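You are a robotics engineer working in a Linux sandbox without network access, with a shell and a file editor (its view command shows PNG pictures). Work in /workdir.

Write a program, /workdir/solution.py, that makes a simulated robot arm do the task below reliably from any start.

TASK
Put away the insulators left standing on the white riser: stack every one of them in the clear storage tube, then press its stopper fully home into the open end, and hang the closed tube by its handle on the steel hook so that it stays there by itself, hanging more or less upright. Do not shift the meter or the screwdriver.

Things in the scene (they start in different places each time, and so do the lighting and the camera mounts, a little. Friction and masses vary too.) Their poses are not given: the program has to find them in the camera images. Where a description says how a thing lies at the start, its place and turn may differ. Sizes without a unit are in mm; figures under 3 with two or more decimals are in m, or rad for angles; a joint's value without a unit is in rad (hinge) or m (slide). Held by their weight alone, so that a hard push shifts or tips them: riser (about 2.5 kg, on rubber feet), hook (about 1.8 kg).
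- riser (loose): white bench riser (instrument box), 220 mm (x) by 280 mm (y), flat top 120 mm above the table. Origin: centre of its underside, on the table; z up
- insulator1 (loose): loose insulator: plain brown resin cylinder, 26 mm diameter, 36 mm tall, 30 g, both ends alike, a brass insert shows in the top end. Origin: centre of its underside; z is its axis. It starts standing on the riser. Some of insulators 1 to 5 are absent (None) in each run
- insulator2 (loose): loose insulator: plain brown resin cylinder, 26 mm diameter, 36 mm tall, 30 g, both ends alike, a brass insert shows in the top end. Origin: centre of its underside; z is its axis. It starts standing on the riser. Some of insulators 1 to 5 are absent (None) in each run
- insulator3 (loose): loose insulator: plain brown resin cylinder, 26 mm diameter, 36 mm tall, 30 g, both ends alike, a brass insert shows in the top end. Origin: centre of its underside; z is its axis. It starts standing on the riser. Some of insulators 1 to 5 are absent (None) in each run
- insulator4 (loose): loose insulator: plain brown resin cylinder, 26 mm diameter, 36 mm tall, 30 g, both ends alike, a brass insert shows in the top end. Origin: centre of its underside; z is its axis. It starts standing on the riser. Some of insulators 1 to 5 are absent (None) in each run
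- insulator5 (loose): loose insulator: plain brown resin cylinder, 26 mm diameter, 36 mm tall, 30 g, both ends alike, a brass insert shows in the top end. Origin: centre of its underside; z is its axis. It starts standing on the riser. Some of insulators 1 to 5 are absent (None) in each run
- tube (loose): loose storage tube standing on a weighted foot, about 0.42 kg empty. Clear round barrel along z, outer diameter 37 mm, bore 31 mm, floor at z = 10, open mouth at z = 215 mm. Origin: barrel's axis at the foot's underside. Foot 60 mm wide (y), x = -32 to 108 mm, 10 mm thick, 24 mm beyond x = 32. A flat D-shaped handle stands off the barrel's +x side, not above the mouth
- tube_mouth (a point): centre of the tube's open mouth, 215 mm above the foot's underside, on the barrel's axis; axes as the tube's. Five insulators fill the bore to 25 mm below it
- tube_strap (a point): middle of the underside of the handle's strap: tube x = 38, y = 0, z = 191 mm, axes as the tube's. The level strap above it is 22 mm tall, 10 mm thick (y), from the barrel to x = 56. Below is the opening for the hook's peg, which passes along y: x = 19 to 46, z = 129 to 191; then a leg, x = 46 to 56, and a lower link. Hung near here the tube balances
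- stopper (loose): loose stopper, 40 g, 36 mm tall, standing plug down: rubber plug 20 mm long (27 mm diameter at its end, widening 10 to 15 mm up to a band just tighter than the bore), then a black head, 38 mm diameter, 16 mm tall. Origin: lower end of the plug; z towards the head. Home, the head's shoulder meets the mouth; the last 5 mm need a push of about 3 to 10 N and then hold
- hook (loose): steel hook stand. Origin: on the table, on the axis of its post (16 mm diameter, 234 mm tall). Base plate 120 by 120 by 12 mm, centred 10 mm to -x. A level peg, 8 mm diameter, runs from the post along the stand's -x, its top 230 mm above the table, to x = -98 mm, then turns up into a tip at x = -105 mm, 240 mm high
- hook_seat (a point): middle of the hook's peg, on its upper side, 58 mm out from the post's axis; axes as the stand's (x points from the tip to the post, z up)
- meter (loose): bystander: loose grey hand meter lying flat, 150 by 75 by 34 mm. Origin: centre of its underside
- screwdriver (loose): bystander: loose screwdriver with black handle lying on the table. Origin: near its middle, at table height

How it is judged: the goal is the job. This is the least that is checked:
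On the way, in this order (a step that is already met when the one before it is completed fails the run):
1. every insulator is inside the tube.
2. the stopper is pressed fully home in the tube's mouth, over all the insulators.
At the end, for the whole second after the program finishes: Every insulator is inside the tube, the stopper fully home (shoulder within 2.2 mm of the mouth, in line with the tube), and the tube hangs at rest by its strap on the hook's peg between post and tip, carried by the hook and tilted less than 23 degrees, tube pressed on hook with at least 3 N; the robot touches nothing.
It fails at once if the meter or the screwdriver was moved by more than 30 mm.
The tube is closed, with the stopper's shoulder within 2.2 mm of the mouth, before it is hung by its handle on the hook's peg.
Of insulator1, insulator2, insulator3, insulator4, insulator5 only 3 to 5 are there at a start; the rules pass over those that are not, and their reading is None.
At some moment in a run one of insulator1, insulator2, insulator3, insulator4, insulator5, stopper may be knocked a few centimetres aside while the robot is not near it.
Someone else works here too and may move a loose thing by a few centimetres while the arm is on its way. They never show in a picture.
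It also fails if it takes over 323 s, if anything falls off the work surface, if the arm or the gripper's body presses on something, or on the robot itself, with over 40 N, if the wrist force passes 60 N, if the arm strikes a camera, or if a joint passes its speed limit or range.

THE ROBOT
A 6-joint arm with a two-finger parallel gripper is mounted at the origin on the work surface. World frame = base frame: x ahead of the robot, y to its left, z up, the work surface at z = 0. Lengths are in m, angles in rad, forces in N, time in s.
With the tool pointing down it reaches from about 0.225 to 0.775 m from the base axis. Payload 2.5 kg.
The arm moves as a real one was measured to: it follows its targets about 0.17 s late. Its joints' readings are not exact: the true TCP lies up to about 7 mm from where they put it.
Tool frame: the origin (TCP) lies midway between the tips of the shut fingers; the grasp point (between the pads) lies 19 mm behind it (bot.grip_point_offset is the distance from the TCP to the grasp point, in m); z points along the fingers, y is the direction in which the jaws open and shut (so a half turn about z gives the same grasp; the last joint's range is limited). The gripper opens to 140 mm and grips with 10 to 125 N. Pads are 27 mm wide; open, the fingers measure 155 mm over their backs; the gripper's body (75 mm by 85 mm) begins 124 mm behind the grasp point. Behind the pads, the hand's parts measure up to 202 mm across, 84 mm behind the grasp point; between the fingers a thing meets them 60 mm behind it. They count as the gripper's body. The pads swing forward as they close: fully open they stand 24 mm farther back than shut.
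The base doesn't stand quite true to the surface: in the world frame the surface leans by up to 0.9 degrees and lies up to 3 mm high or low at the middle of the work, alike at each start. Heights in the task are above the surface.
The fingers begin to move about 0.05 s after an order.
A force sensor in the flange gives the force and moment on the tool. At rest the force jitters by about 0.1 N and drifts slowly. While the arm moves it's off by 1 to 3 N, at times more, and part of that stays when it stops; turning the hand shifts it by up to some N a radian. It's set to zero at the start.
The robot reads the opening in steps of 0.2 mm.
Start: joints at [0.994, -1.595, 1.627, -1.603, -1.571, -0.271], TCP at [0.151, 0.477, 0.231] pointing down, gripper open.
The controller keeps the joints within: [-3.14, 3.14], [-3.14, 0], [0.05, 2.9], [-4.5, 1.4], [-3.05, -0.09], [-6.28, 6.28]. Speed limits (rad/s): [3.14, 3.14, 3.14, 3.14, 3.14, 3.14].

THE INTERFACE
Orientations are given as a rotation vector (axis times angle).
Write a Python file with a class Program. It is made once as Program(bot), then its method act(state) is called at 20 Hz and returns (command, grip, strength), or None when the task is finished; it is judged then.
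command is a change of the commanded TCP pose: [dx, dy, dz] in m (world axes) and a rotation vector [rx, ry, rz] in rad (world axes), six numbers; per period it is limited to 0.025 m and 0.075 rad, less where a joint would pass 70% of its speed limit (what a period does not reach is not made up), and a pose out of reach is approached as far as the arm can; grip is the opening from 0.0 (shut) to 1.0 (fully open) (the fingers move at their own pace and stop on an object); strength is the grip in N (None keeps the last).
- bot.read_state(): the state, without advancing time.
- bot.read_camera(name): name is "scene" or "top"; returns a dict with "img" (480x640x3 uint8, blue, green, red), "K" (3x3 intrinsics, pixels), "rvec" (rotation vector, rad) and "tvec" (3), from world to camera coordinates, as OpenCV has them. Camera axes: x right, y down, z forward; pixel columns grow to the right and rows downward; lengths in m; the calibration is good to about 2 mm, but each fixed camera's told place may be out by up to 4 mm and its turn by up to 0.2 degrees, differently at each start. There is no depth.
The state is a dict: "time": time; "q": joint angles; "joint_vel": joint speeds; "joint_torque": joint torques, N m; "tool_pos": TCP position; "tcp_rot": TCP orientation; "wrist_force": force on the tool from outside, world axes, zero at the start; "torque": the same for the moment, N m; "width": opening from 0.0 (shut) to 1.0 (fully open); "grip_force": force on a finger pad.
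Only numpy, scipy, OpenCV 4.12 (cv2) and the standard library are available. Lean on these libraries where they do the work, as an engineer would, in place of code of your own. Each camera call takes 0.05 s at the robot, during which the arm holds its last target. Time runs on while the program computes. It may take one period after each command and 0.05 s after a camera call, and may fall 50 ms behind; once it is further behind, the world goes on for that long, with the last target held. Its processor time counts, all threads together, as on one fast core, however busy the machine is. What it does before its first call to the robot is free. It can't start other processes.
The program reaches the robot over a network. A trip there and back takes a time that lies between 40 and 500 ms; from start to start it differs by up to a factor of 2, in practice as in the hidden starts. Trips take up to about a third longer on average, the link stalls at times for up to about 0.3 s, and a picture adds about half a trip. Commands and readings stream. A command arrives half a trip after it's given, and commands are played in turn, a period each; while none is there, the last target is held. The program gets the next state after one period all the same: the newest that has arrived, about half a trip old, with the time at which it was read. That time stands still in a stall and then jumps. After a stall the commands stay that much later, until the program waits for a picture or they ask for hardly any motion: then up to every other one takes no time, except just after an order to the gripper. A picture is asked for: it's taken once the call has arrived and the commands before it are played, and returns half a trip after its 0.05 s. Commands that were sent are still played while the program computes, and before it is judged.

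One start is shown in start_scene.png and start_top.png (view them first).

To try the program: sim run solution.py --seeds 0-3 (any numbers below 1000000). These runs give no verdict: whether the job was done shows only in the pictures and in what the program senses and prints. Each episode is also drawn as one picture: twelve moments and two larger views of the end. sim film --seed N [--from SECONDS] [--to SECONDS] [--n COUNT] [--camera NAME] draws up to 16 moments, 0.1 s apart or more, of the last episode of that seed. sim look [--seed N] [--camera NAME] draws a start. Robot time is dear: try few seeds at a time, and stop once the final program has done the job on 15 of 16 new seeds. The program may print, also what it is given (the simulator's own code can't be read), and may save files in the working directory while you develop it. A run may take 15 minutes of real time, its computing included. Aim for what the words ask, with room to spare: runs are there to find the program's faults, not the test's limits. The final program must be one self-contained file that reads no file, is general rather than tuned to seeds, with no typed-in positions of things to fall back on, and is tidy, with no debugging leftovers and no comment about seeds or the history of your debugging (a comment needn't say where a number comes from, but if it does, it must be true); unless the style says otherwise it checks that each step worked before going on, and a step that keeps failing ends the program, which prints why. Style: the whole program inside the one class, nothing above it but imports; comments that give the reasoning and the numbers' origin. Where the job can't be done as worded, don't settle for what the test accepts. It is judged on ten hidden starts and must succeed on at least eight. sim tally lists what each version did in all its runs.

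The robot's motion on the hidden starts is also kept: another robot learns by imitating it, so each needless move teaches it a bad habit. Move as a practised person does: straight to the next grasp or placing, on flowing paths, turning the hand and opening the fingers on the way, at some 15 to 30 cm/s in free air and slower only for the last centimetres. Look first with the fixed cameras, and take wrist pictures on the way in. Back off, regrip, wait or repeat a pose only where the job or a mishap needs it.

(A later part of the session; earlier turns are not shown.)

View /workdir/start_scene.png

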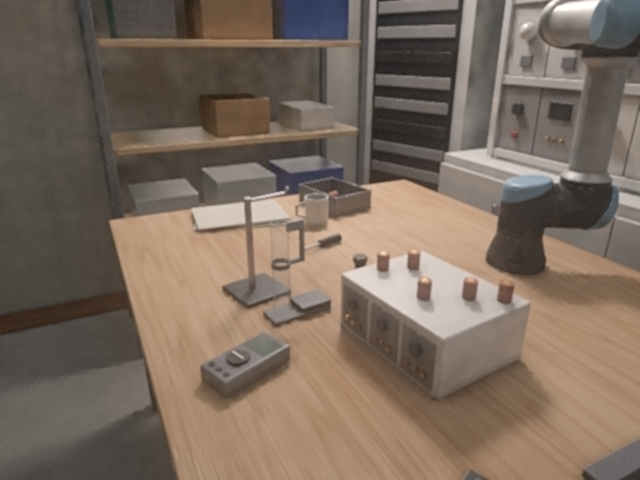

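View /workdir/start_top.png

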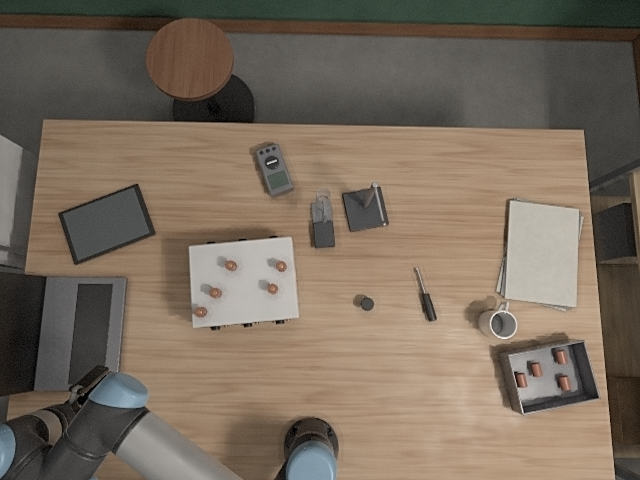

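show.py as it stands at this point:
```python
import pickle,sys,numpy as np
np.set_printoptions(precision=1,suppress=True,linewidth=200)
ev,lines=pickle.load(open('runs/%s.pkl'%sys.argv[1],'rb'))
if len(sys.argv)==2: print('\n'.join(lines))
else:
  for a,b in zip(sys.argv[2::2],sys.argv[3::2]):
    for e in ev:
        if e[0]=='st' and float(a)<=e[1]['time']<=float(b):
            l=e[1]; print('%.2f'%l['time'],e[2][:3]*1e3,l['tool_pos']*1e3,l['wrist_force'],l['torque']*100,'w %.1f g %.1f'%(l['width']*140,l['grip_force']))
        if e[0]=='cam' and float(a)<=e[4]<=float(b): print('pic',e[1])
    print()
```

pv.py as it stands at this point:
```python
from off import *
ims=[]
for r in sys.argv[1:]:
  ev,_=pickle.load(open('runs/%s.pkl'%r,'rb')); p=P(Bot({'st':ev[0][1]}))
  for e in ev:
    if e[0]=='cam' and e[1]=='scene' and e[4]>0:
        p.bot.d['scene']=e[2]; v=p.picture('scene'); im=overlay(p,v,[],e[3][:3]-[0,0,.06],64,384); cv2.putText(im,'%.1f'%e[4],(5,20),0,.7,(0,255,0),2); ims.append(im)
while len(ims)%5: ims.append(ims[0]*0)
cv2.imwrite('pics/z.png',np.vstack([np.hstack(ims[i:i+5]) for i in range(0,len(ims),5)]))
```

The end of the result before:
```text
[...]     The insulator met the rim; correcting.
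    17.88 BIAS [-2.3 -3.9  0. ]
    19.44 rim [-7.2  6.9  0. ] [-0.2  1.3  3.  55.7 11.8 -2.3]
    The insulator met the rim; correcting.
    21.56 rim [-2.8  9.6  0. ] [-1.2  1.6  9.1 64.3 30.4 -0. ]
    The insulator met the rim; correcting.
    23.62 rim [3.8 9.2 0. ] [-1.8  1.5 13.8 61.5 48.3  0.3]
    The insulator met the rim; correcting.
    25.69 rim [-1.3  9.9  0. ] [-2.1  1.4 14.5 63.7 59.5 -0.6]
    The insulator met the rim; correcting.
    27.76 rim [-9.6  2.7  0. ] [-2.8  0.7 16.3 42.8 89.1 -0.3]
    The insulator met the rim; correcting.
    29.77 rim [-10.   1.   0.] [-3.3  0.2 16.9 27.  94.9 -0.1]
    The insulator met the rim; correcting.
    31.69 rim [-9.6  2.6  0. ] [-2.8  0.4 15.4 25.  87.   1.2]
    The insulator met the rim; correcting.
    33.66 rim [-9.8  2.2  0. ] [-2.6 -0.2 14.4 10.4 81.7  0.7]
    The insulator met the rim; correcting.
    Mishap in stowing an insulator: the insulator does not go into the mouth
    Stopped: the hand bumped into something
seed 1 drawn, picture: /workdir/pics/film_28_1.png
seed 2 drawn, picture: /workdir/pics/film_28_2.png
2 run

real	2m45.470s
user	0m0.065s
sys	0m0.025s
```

```bash
cd /workdir; python3 show.py 122307 7.0 8.3 50.2 51.4; python3 show.py 160105 7.7 8.8 18.4 19.5 33.6 35.5; python3 show.py 160105 | sed -n 10,70p; python3 pv.py 160105
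```

View /workdir/pics/z.png

```text
7.02 [ 666.6 -114.3  244.1] [ 664.8 -114.5  246.9] [0.3 0.2 0.2] [-2.1  0.9 -0.3] w 25.1 g 10.2
7.07 [ 666.5 -113.9  243.1] [ 664.8 -114.2  246.4] [ 0.2  0.  -0.2] [-1.   1.1  0.7] w 25.1 g 10.2
7.12 [ 666.5 -113.5  242.1] [ 664.7 -113.7  245.8] [-0.6  0.3  0.2] [-1.7  1.5  0.2] w 25.1 g 10.2
7.17 [ 666.5 -113.2  241.1] [ 664.7 -113.2  245.1] [-0.2  0.1 -0.2] [-0.6  1.4  0.3] w 25.1 g 10.2
7.22 [ 666.5 -112.9  240.1] [ 664.6 -112.7  244.2] [-0.   0.4  0. ] [ 0.1  1.6 -0.6] w 25.1 g 10.2
7.27 [ 666.4 -112.6  239.1] [ 664.6 -112.2  243.3] [-0.  -0.3 -0.1] [-0.6  0.8  0.9] w 25.1 g 10.2
7.32 [ 666.4 -112.4  238. ] [ 664.6 -111.8  242.4] [-0.2 -0.3  0.4] [0.5 1.  0.4] w 25.1 g 10.2
7.37 [ 666.4 -112.2  237. ] [ 664.6 -111.4  241.4] [-0.4 -0.2  0.3] [ 0.4  1.6 -0.7] w 25.1 g 10.2
7.42 [ 666.4 -112.   236. ] [ 664.5 -111.   240.4] [-0.4 -0.2 -0.2] [-0.4  1.  -0.2] w 25.1 g 10.2
7.47 [ 666.4 -111.9  234.9] [ 664.5 -110.7  239.4] [-0.  -0.2  0.3] [-0.8  1.3  0.1] w 25.1 g 10.2
7.52 [ 666.4 -111.7  233.8] [ 664.5 -110.5  238.4] [-0.4  0.   0.3] [-0.3  0.2  0.7] w 25.1 g 10.2
7.57 [ 666.4 -111.6  232.8] [ 664.5 -110.2  237.4] [-0.5  0.  -0.1] [-0.4  1.2  0.3] w 25.1 g 10.2
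7.62 [ 666.4 -111.5  231.7] [ 664.6 -110.1  236.5] [-1.9 -0.8 10.1] [-28.6  64.4   1.9] w 25.1 g 10.9
7.67 [ 666.4 -112.1  235.2] [ 664.7 -110.2  236.2] [-2.8 -1.4 14.7] [-32.4 106.3   2. ] w 25.1 g 11.2
7.72 [ 666.4 -112.1  235.2] [ 664.9 -110.2  235.8] [-1.5 -1.9 18.7] [-57.8  73.   -0.6] w 25.1 g 11.9
7.77 [ 666.4 -112.1  235.2] [ 665.1 -110.3  235.3] [-1.8 -3.  24.6] [-88.6  78.5  -1. ] w 25.1 g 13.3
7.82 [ 666.4 -112.1  235.2] [ 665.2 -110.4  235.2] [-1.7 -2.9 22.7] [-87.9  70.5  -2.2] w 25.1 g 13.5
7.87 [ 666.4 -112.1  235.2] [ 665.1 -110.4  235.4] [-1.2 -2.5 17.5] [-78.6  50.7  -1.4] w 25.1 g 12.9
7.92 [ 666.4 -112.1  235.2] [ 665.  -110.4  235.6] [-1.  -2.4 14.8] [-72.4  36.   -1.7] w 25.1 g 12.6
7.97 [ 666.4 -112.1  235.2] [ 665.  -110.4  235.6] [-0.2 -2.4 13.7] [-71.5  28.3  -1.4] w 25.1 g 12.4
8.02 [ 666.4 -112.1  235.2] [ 665.  -110.4  235.6] [-0.4 -2.3 13.3] [-69.7  24.8  -0.9] w 25.1 g 12.4
8.07 [ 666.4 -112.1  235.2] [ 665.  -110.4  235.7] [-0.2 -2.  12.6] [-67.3  22.   -2.6] w 25.1 g 12.3
8.12 [ 666.4 -112.1  235.2] [ 665.  -110.4  235.7] [-0.4 -2.3 12.9] [-65.7  19.4  -1.6] w 25.1 g 12.3
8.17 [ 666.4 -112.1  235.2] [ 665.  -110.4  235.7] [-0.2 -2.1 12.5] [-67.   18.4  -1. ] w 25.1 g 12.3
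8.22 [ 666.7 -112.   236.3] [ 665.  -110.4  235.7] [-0.2 -2.  12.2] [-67.1  17.9  -2.4] w 25.1 g 12.3
8.27 [ 667.2 -112.   238.4] [ 665.  -110.4  235.7] [-0.2 -2.3 12. ] [-66.4  18.2  -1.8] w 25.1 g 12.3

50.20 [ 659.4 -115.7  241.8] [ 658.5 -111.5  245.4] [-0.5 -0.3  0.3] [ 0.2  1.3 -0.1] w 25.1 g 10.3
50.25 [ 659.3 -115.9  240.8] [ 658.3 -111.8  244.7] [0.3 0.1 0.3] [-0.4  1.2  1.3] w 25.1 g 10.3
50.30 [ 659.2 -116.1  239.7] [ 658.1 -112.2  243.9] [-0.4 -0.1 -0. ] [-1.   0.5  0.2] w 25.1 g 10.3
50.35 [ 659.  -116.3  238.7] [ 657.9 -112.6  243. ] [-0.1 -0.   0.2] [-0.3  0.5  0.2] w 25.1 g 10.3
50.40 [ 659.  -116.5  237.6] [ 657.7 -112.9  242. ] [-0.  -0.1  0.8] [-0.9 -0.7  0.2] w 25.1 g 10.3
50.45 [ 658.9 -116.6  236.5] [ 657.5 -113.2  241. ] [-0.1  0.1  0.2] [0.6 1.  0.3] w 25.1 g 10.3
50.50 [ 658.8 -116.7  235.5] [ 657.4 -113.5  240. ] [ 0.2 -0.3  0.6] [-0.5  1.6  0.1] w 25.1 g 10.3
50.55 [ 658.8 -116.8  234.4] [ 657.3 -113.7  239. ] [ 0.1 -0.5  0.7] [-1.3  0.3 -1.4] w 25.1 g 10.3
50.60 [ 658.7 -116.9  233.3] [ 657.1 -113.9  237.9] [ 0.3 -0.3  0.1] [ 0.4  0.4 -0.5] w 25.1 g 10.3
50.65 [ 658.7 -117.   232.3] [ 657.1 -114.1  236.9] [ 0.1 -0.   0.4] [-0.3  0.7  0. ] w 25.1 g 10.3
50.70 [ 658.6 -117.   231.2] [ 657.1 -114.2  236. ] [-1.   2.  11.7] [70.4 48.3 -0.1] w 25.1 g 11.1
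50.75 [ 658.9 -116.7  234.7] [ 657.3 -114.3  235.8] [-2.2  2.8 16.4] [100.2  84.2  -1.5] w 25.1 g 11.4
50.80 [ 658.9 -116.7  234.7] [ 657.5 -114.4  235.4] [-0.6  3.  20.4] [110.6  39.2   1.7] w 25.1 g 12.1
50.85 [ 658.9 -116.7  234.7] [ 657.7 -114.4  234.9] [ 0.2  4.4 25.4] [142.4  18.3   2.6] w 25.1 g 13.5
50.90 [ 658.9 -116.7  234.7] [ 657.8 -114.4  234.9] [-0.4  4.2 24.8] [138.   42.1   2.3] w 25.1 g 13.6
50.95 [ 658.9 -116.7  234.7] [ 657.7 -114.3  235.1] [-0.2  3.1 19.1] [107.9  22.1   2.1] w 25.1 g 12.9
51.00 [ 658.9 -116.7  234.7] [ 657.7 -114.3  235.2] [ 0.5  2.9 16.6] [96.   6.   1.8] w 25.1 g 12.6
51.05 [ 658.9 -116.7  234.7] [ 657.7 -114.3  235.2] [ 0.5  2.9 15.5] [90.1 -3.7  3.1] w 25.1 g 12.4
51.10 [ 658.9 -116.7  234.7] [ 657.6 -114.3  235.3] [ 0.6  2.8 14.6] [85.5 -8.2  2.6] w 25.1 g 12.3
51.15 [ 658.9 -116.7  234.7] [ 657.7 -114.3  235.3] [ 0.7  2.4 14.3] [ 82.1 -15.2   2.6] w 25.1 g 12.3
51.20 [ 658.9 -116.7  234.7] [ 657.7 -114.3  235.3] [ 1.3  2.8 14.1] [ 79.2 -20.5   2. ] w 25.1 g 12.2
51.25 [ 658.9 -116.7  234.7] [ 657.7 -114.3  235.3] [ 1.   2.2 14.1] [ 78.  -23.4   2.6] w 25.1 g 12.2
51.30 [ 658.9 -117.   235.8] [ 657.7 -114.3  235.3] [ 0.8  2.4 13.8] [ 78.6 -22.5   2.7] w 25.1 g 12.2
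51.35 [ 659.  -117.5  237.9] [ 657.7 -114.3  235.3] [ 0.8  2.4 13.7] [ 78.2 -23.4   2.1] w 25.1 g 12.2
51.40 [ 659.  -118.3  240.9] [ 657.7 -114.3  235.3] [ 1.2  2.6 13.8] [ 77.2 -24.2   2.3] w 25.1 g 12.2

7.74 [ 482.3 -163.8  241.6] [ 478.9 -163.   244.6] [-0.3 -0.3 -0.2] [-2.   1.  -0.3] w 25.1 g 10.2
7.79 [ 482.5 -163.6  240.6] [ 479.2 -162.7  243.8] [-0.4  0.1 -0.1] [-1.7  1.7 -0.6] w 25.1 g 10.2
7.84 [ 482.7 -163.5  239.5] [ 479.5 -162.4  242.9] [-0.8 -0.7 -0.5] [-0.5  0.4 -0.8] w 25.1 g 10.2
7.89 [ 482.8 -163.3  238.5] [ 479.8 -162.1  242. ] [-0.2 -0.8 -0.3] [-1.5  1.6 -0.8] w 25.1 g 10.2
7.94 [ 482.9 -163.2  237.4] [ 480.1 -161.9  241. ] [-0.1 -0.7 -0.2] [-1.4  1.3 -0.3] w 25.1 g 10.2
7.99 [ 483.  -163.1  236.3] [ 480.3 -161.6  239.9] [-0.4 -0.3 -0. ] [-0.6  0.9 -0.9] w 25.1 g 10.2
8.04 [ 483.1 -163.   235.2] [ 480.5 -161.4  238.9] [ 0.  -0.   0.1] [-1.7  1.1 -0.6] w 25.1 g 10.2
8.09 [ 483.2 -163.   234.2] [ 480.7 -161.3  237.9] [-0.4 -0.1  0.6] [-0.6  0.9 -0.5] w 25.1 g 10.2
8.14 [ 483.3 -162.9  233.1] [ 480.8 -161.2  236.8] [-0.3 -0.2  0.2] [-2.1  0.4 -1.2] w 25.1 g 10.2
8.19 [ 483.3 -162.9  232. ] [ 481.  -161.1  235.9] [-0.6 -0.8  5.1] [-11.1  29.6  -0.4] w 25.1 g 10.6
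8.24 [ 483.1 -163.2  235.5] [ 481.1 -161.1  234.9] [-0.7 -1.  -0. ] [-29.2   7.9  -1.3] w 25.1 g 10.2
8.29 [ 483.1 -163.2  235.5] [ 481.2 -161.   233.7] [-0.3 -0.7  0. ] [-25.9   4.9  -1.3] w 25.1 g 10.2
8.34 [ 483.1 -163.2  235.5] [ 481.3 -160.9  232.6] [-0.4 -1.1  0.1] [-29.5   4.1  -1.8] w 25.1 g 10.2
8.39 [ 483.1 -163.2  235.5] [ 481.2 -160.8  232. ] [ 0.  -1.2 -0.6] [-29.    2.9   0.3] w 25.1 g 10.2
8.44 [ 483.1 -163.2  235.5] [ 481.2 -160.9  232.3] [ 0.2 -1.1 -0.3] [-14.2   4.   -1.3] w 25.1 g 10.2
8.49 [ 483.1 -163.2  235.5] [ 481.2 -160.9  232.8] [ 0.3 -0.8 -0.3] [-10.7   3.1  -0.8] w 25.1 g 10.2
8.54 [ 483.1 -163.2  235.5] [ 481.2 -160.9  233.1] [-0.  -0.5 -0.2] [-7.1  2.7 -0.7] w 25.1 g 10.2
8.59 [ 483.1 -163.2  235.5] [ 481.2 -161.   233.3] [ 0.  -0.8 -0.6] [-6.7  2.4 -0.8] w 25.1 g 10.2
8.64 [ 483.1 -163.2  235.5] [ 481.2 -161.   233.4] [-0.  -1.2 -0.4] [-6.6  2.2 -0.2] w 25.1 g 10.2
8.69 [ 483.1 -163.2  235.5] [ 481.2 -161.   233.5] [-0.4 -0.9 -0.4] [-7.8  1.6 -0.8] w 25.1 g 10.2
8.74 [ 483.1 -163.2  235.5] [ 481.2 -161.   233.5] [-0.  -0.6 -0.6] [-7.4  1.3  0. ] w 25.1 g 10.2
8.79 [ 483.  -163.5  236.6] [ 481.2 -161.   233.5] [-0.1 -0.7 -0.2] [-7.   1.9 -0.7] w 25.1 g 10.2

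18.44 [ 482.1 -166.4  242.7] [ 481.  -162.3  245.7] [-0.  -0.   0.5] [-1.4  0.5 -0.3] w 25.1 g 10.2
18.49 [ 482.  -166.6  241.6] [ 480.8 -162.7  244.9] [-0.2 -0.2 -0.1] [-0.8  0.7  0.3] w 25.1 g 10.2
18.54 [ 481.9 -166.8  240.6] [ 480.7 -163.   244. ] [-0.2 -0.2 -0.2] [-1.1  2.5  0.2] w 25.1 g 10.2
18.59 [ 481.8 -167.   239.5] [ 480.5 -163.4  243. ] [-0.1 -0.1 -0.2] [-0.9  1.8 -0.2] w 25.1 g 10.2
18.64 [ 481.7 -167.1  238.4] [ 480.3 -163.7  242. ] [-0.  0. -0.] [-1.1  1.1 -0.2] w 25.1 g 10.2
18.69 [ 481.7 -167.2  237.4] [ 480.2 -164.   241. ] [ 0.1 -0.6  0.3] [-1.8  1.8 -0.5] w 25.1 g 10.2
18.74 [ 481.6 -167.3  236.3] [ 480.1 -164.2  240. ] [0.2 0.3 0. ] [-1.2  1.8  0.1] w 25.1 g 10.2
18.79 [ 481.6 -167.4  235.2] [ 480.  -164.4  238.9] [-0.   0.1  0.3] [-1.4  1.5 -0.3] w 25.1 g 10.2
18.84 [ 481.5 -167.5  234.2] [ 479.9 -164.6  237.9] [ 0.4 -0.1 -0.2] [-1.9 -0.2 -1.1] w 25.1 g 10.2
18.89 [ 481.5 -167.5  233.1] [ 480.  -164.7  237. ] [-0.6  2.3  9.7] [71.1 26.  -0.8] w 25.1 g 10.8
18.94 [ 481.8 -167.2  236.6] [ 480.2 -164.9  236.5] [-0.7  3.3 12.9] [89.6 31.3 -2.3] w 25.1 g 11.1
18.99 [ 481.8 -167.2  236.6] [ 480.2 -165.   235.6] [-0.4  3.1 12.2] [84.9 26.1 -1.1] w 25.1 g 11.2
19.04 [ 481.8 -167.2  236.6] [ 480.1 -165.1  234.6] [-0.6  2.2 11. ] [81.3 26.6 -2.6] w 25.1 g 11.3
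19.09 [ 481.8 -167.2  236.6] [ 480.  -165.1  233.9] [-0.7  1.8  9.4] [73.6 26.5 -2. ] w 25.1 g 11.3
19.14 [ 481.8 -167.2  236.6] [ 480.  -164.9  234.2] [-0.7  1.9  6.8] [71.4 23.8 -2.6] w 25.1 g 11.1
19.19 [ 481.8 -167.2  236.6] [ 480.  -164.9  234.4] [-0.5  1.9  4.7] [67.1 20.5 -2.4] w 25.1 g 10.9
19.24 [ 481.8 -167.2  236.6] [ 479.9 -164.8  234.6] [-0.6  1.5  3.9] [65.4 20.5 -2.8] w 25.1 g 10.9
19.29 [ 481.8 -167.2  236.6] [ 479.9 -164.8  234.7] [-0.5  1.6  3.1] [62.1 17.4 -2.3] w 25.1 g 10.8
19.34 [ 481.8 -167.2  236.6] [ 479.9 -164.8  234.8] [-0.   1.3  2.8] [53.8  9.1 -2.2] w 25.1 g 10.8
19.39 [ 481.8 -167.2  236.6] [ 479.9 -164.8  234.8] [-0.   1.5  2.7] [49.4  6.6 -1.6] w 25.1 g 10.8
19.44 [ 481.8 -167.2  236.6] [ 479.9 -164.8  234.8] [0.2 1.  2.3] [47.8  5.3 -1. ] w 25.1 g 10.8
19.49 [ 481.9 -167.4  237.7] [ 479.9 -164.8  234.9] [-0.4  1.4  2.1] [48.   5.1 -1.2] w 25.1 g 10.8

33.61 [ 490.8 -179.3  231.2] [ 489.2 -177.5  230.6] [-2.7 -0.2 14.2] [ 8.2 79.8 -0.2] w 25.1 g 13.3
33.66 [ 490.8 -179.3  231.2] [ 489.2 -177.5  230.6] [-2.3 -0.2 13.9] [ 7.1 77.8  0.3] w 25.1 g 13.3
33.71 [ 490.2 -179.1  232.8] [ 489.2 -177.5  230.6] [-2.7 -0.3 14. ] [ 7.4 77.   0.4] w 25.1 g 13.3
33.76 [ 488.8 -178.6  234.9] [ 489.2 -177.5  230.6] [-2.8 -0.5 13.9] [ 7.5 76.8  0.1] w 25.1 g 13.3
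33.81 [ 486.  -177.6  237.4] [ 489.2 -177.5  230.6] [-2.5 -0.2 13.4] [ 7.6 77.4 -0.9] w 25.1 g 13.3
33.86 [ 481.2 -175.8  240.5] [ 489.1 -177.4  230.7] [-2.4 -0.5 10.2] [ 1.1 60.5 -0.1] w 25.1 g 13.0
33.91 [ 474.5 -173.4  243.5] [ 488.6 -177.2  231.1] [-0.7 -2.   2. ] [-31.8   1.2  -0.6] w 25.1 g 12.4
33.96 [ 466.1 -170.3  246.5] [ 487.6 -176.7  231.9] [ 0.5 -1.2 -1.1] [-2.9 -4.5 -0.3] w 25.1 g 12.2
34.01 [ 455.9 -166.6  249.5] [ 485.7 -175.9  233.4] [ 0.8 -0.6 -0.6] [-4.7 -8.7 -0.9] w 25.1 g 12.2
34.06 [ 444.3 -162.4  252.4] [ 482.5 -174.8  235.6] [ 1.5 -0.8 -0.1] [ -6.6 -10.9  -0.2] w 25.1 g 12.2
34.11 [ 431.9 -157.8  255.1] [ 477.9 -173.1  238.1] [ 1.5 -0.4  0.1] [ -6.4 -12.8  -0.1] w 25.1 g 12.2
34.16 [ 419.  -153.1  257.6] [ 471.6 -170.8  240.9] [ 0.9 -0.6 -0.6] [ -5.5 -12.   -0.5] w 25.1 g 12.2
34.21 [ 406.2 -148.4  260. ] [ 463.6 -167.9  243.8] [ 1.5 -0.4 -0.3] [ -6.6 -11.3  -0. ] w 25.1 g 12.2
34.26 [ 393.3 -143.7  262.1] [ 454.1 -164.5  246.7] [ 2.  -0.7 -0.2] [-4.2 -8.4 -0.8] w 25.1 g 12.2
34.31 [ 394.5 -144.1  261.9] [ 443.4 -160.6  249.5] [ 1.1 -0.5 -0.1] [-3.3 -6.3 -0.8] w 25.1 g 12.2
34.36 [ 396.7 -145.   261.4] [ 431.7 -156.4  252.2] [-0.6 -0.5  0.3] [-3.1 -2.3 -1.3] w 25.1 g 12.2
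34.41 [ 400.4 -146.3  260.7] [ 419.6 -152.   254.7] [-1.2  0.1  0. ] [-1.2 11.8 -1.3] w 25.1 g 12.2
34.46 [ 405.6 -148.2  259.6] [ 408.9 -148.   256.8] [-2.2 -0.1  0.1] [12.9 37.5 -0.3] w 25.1 g 12.2
34.51 [ 412.3 -150.6  258.3] [ 402.2 -145.5  258.1] [-2.1  0.9  0.3] [10.9 32.  -0.8] w 25.1 g 12.2
34.56 [ 420.3 -153.6  256.7] [ 399.2 -144.3  258.5] [-1.8  0.5 -0.2] [ 7.6 25.2 -0.4] w 25.1 g 12.2
34.61 [ 428.9 -156.7  254.9] [ 399.1 -144.1  258.5] [-1.6  0.3 -0.6] [ 7.5 20.7 -1.3] w 25.1 g 12.2
34.66 [ 436.9 -159.6  253.3] [ 401.2 -144.9  257.9] [-1.4  0.4 -0.4] [ 5.  17.7 -0.3] w 25.1 g 12.2
34.71 [ 443.6 -162.1  252. ] [ 405.3 -146.4  257. ] [-1.4 -0.4 -0.4] [ 3.6 14.8 -0.6] w 25.1 g 12.2
34.76 [ 448.8 -164.   250.9] [ 411.  -148.6  256. ] [-1.4  0.3 -0.2] [ 2.6 11.5 -0.5] w 25.1 g 12.2
34.81 [ 452.5 -165.3  250.2] [ 417.8 -151.1  254.6] [-0.1 -0.3  0.2] [-0.1  4.4 -1.5] w 25.1 g 12.2
34.86 [ 454.7 -166.1  249.7] [ 425.  -153.8  253.2] [ 0.1 -0.6 -0.4] [-1.2  0.  -0.4] w 25.1 g 12.2
34.91 [ 455.7 -166.5  249.5] [ 432.  -156.3  251.8] [-0.2 -0.4 -0.6] [-3.5 -4.5 -0.9] w 25.1 g 12.2
34.96 [ 455.9 -166.6  249.5] [ 438.1 -158.6  250.5] [ 0.  -0.  -0.5] [-5.3 -7.   0.1] w 25.1 g 12.2
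35.01 [ 456.9 -166.9  249.2] [ 443.2 -160.4  249.4] [-0.2 -0.2 -0.9] [-5.2 -8.2 -0.4] w 25.1 g 12.2
35.06 [ 458.6 -167.5  248.7] [ 447.1 -161.8  248.6] [-0.1 -0.6 -0.9] [-4.5 -8.2 -1.3] w 25.1 g 12.2
35.11 [ 461.  -168.4  248. ] [ 449.8 -162.8  248. ] [ 0.2 -0.3 -0.9] [-3.7 -5.3 -0.3] w 25.1 g 12.2
35.16 [ 463.4 -169.3  247.3] [ 451.7 -163.4  247.7] [-0.4 -0.6 -0.6] [-2.7 -2.7 -1.5] w 25.1 g 12.2
35.21 [ 465.1 -169.9  246.8] [ 453.2 -164.   247.3] [-0.3  0.1 -0.4] [-0.2  2.3  0.4] w 25.1 g 12.2
35.26 [ 465.9 -170.2  246.6] [ 454.8 -164.5  247. ] [ 0.1 -0.3 -0.2] [0.4 4.2 0.1] w 25.1 g 12.2
35.31 [ 466.1 -170.3  246.5] [ 456.7 -165.2  246.6] [-0.3 -0.4 -0. ] [ 0.4  2.2 -1.1] w 25.1 g 12.2
35.36 [ 467.2 -170.7  246.1] [ 458.6 -166.   246. ] [-0.7  0.  -0.3] [-0.6  0.  -0. ] w 25.1 g 12.2
35.41 [ 469.1 -171.4  245.4] [ 460.5 -166.6  245.5] [-0.4 -0.2 -0.1] [-2.8 -2.4 -0.4] w 25.1 g 12.2
35.46 [ 471.5 -172.3  244.6] [ 461.8 -167.1  245.1] [-0.7  0.1 -0.4] [-3.1 -2.4 -0.5] w 25.1 g 12.2

0.00 cpu 0.95
2.91   inn sight_hand  [-1.   3.3]
4.03 feel lower_onto False [586.7 325.2 145.4]
4.53 grip insulator w 25.1 [ 0.  0. 21.] yaw [62.4  0. ] face 62
7.17   inn sight_load  [ 1.2 -0.4]
7.17 BIAS [2.2 3.9 0. ]
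7.17 cpu 0.12
8.24 feel enter_mouth True [ 483.1 -163.3  236.8]
8.74 rim [3.2 9.5 0. ] [-0.1 -0.8 -0.4 -7.1  2.  -0.4]
9.29   inn sight_load  [0.6 0.3]
9.29 cpu 0.08
10.71 feel enter_mouth False [ 482.3 -166.2  228.6]
14.57 feel lower_onto False [478.3 379.2 146.3]
15.07 grip insulator w 25.1 [ 0.1  0.  21. ] yaw [62.5  0. ] face 62
17.88   inn sight_load  [ 0.3 -0.6]
17.88 BIAS [-2.3 -3.9  0. ]
18.94 feel enter_mouth True [ 482.1 -167.2  238.4]
19.44 rim [-7.2  6.9  0. ] [-0.2  1.3  3.  55.7 11.8 -2.3]
19.99   inn sight_load  [-0.4 -2.1]
21.06 feel enter_mouth True [ 483.9 -169.7  237.2]
21.56 rim [-2.8  9.6  0. ] [-1.2  1.6  9.1 64.3 30.4 -0. ]
22.11   inn sight_load  [-0.6 -1.3]
23.12 feel enter_mouth True [ 483.2 -173.4  236.4]
23.62 rim [3.8 9.2 0. ] [-1.8  1.5 13.8 61.5 48.3  0.3]
24.18   inn sight_load  [ 0.  -0.6]
25.19 feel enter_mouth True [ 480.7 -175.9  235.5]
25.69 rim [-1.3  9.9  0. ] [-2.1  1.4 14.5 63.7 59.5 -0.6]
26.24   inn sight_load  [-1.1 -1.7]
27.26 feel enter_mouth True [ 481.9 -178.9  234.7]
27.76 rim [-9.6  2.7  0. ] [-2.8  0.7 16.3 42.8 89.1 -0.3]
28.31   inn sight_load  [-0.6 -1.1]
28.31 cpu 0.07
29.27 feel enter_mouth True [ 485.3 -178.9  233.9]
29.77 rim [-10.   1.   0.] [-3.3  0.2 16.9 27.  94.9 -0.1]
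30.27   inn sight_load  [-0.4  0. ]
30.27 cpu 0.07
31.19 feel enter_mouth True [ 488.2 -178.   233.5]
31.69 rim [-9.6  2.6  0. ] [-2.8  0.4 15.4 25.  87.   1.2]
32.19   inn sight_load  [-0.4 -0.4]
33.16 feel enter_mouth True [ 491.  -179.6  233.1]
33.66 rim [-9.8  2.2  0. ] [-2.6 -0.2 14.4 10.4 81.7  0.7]
```

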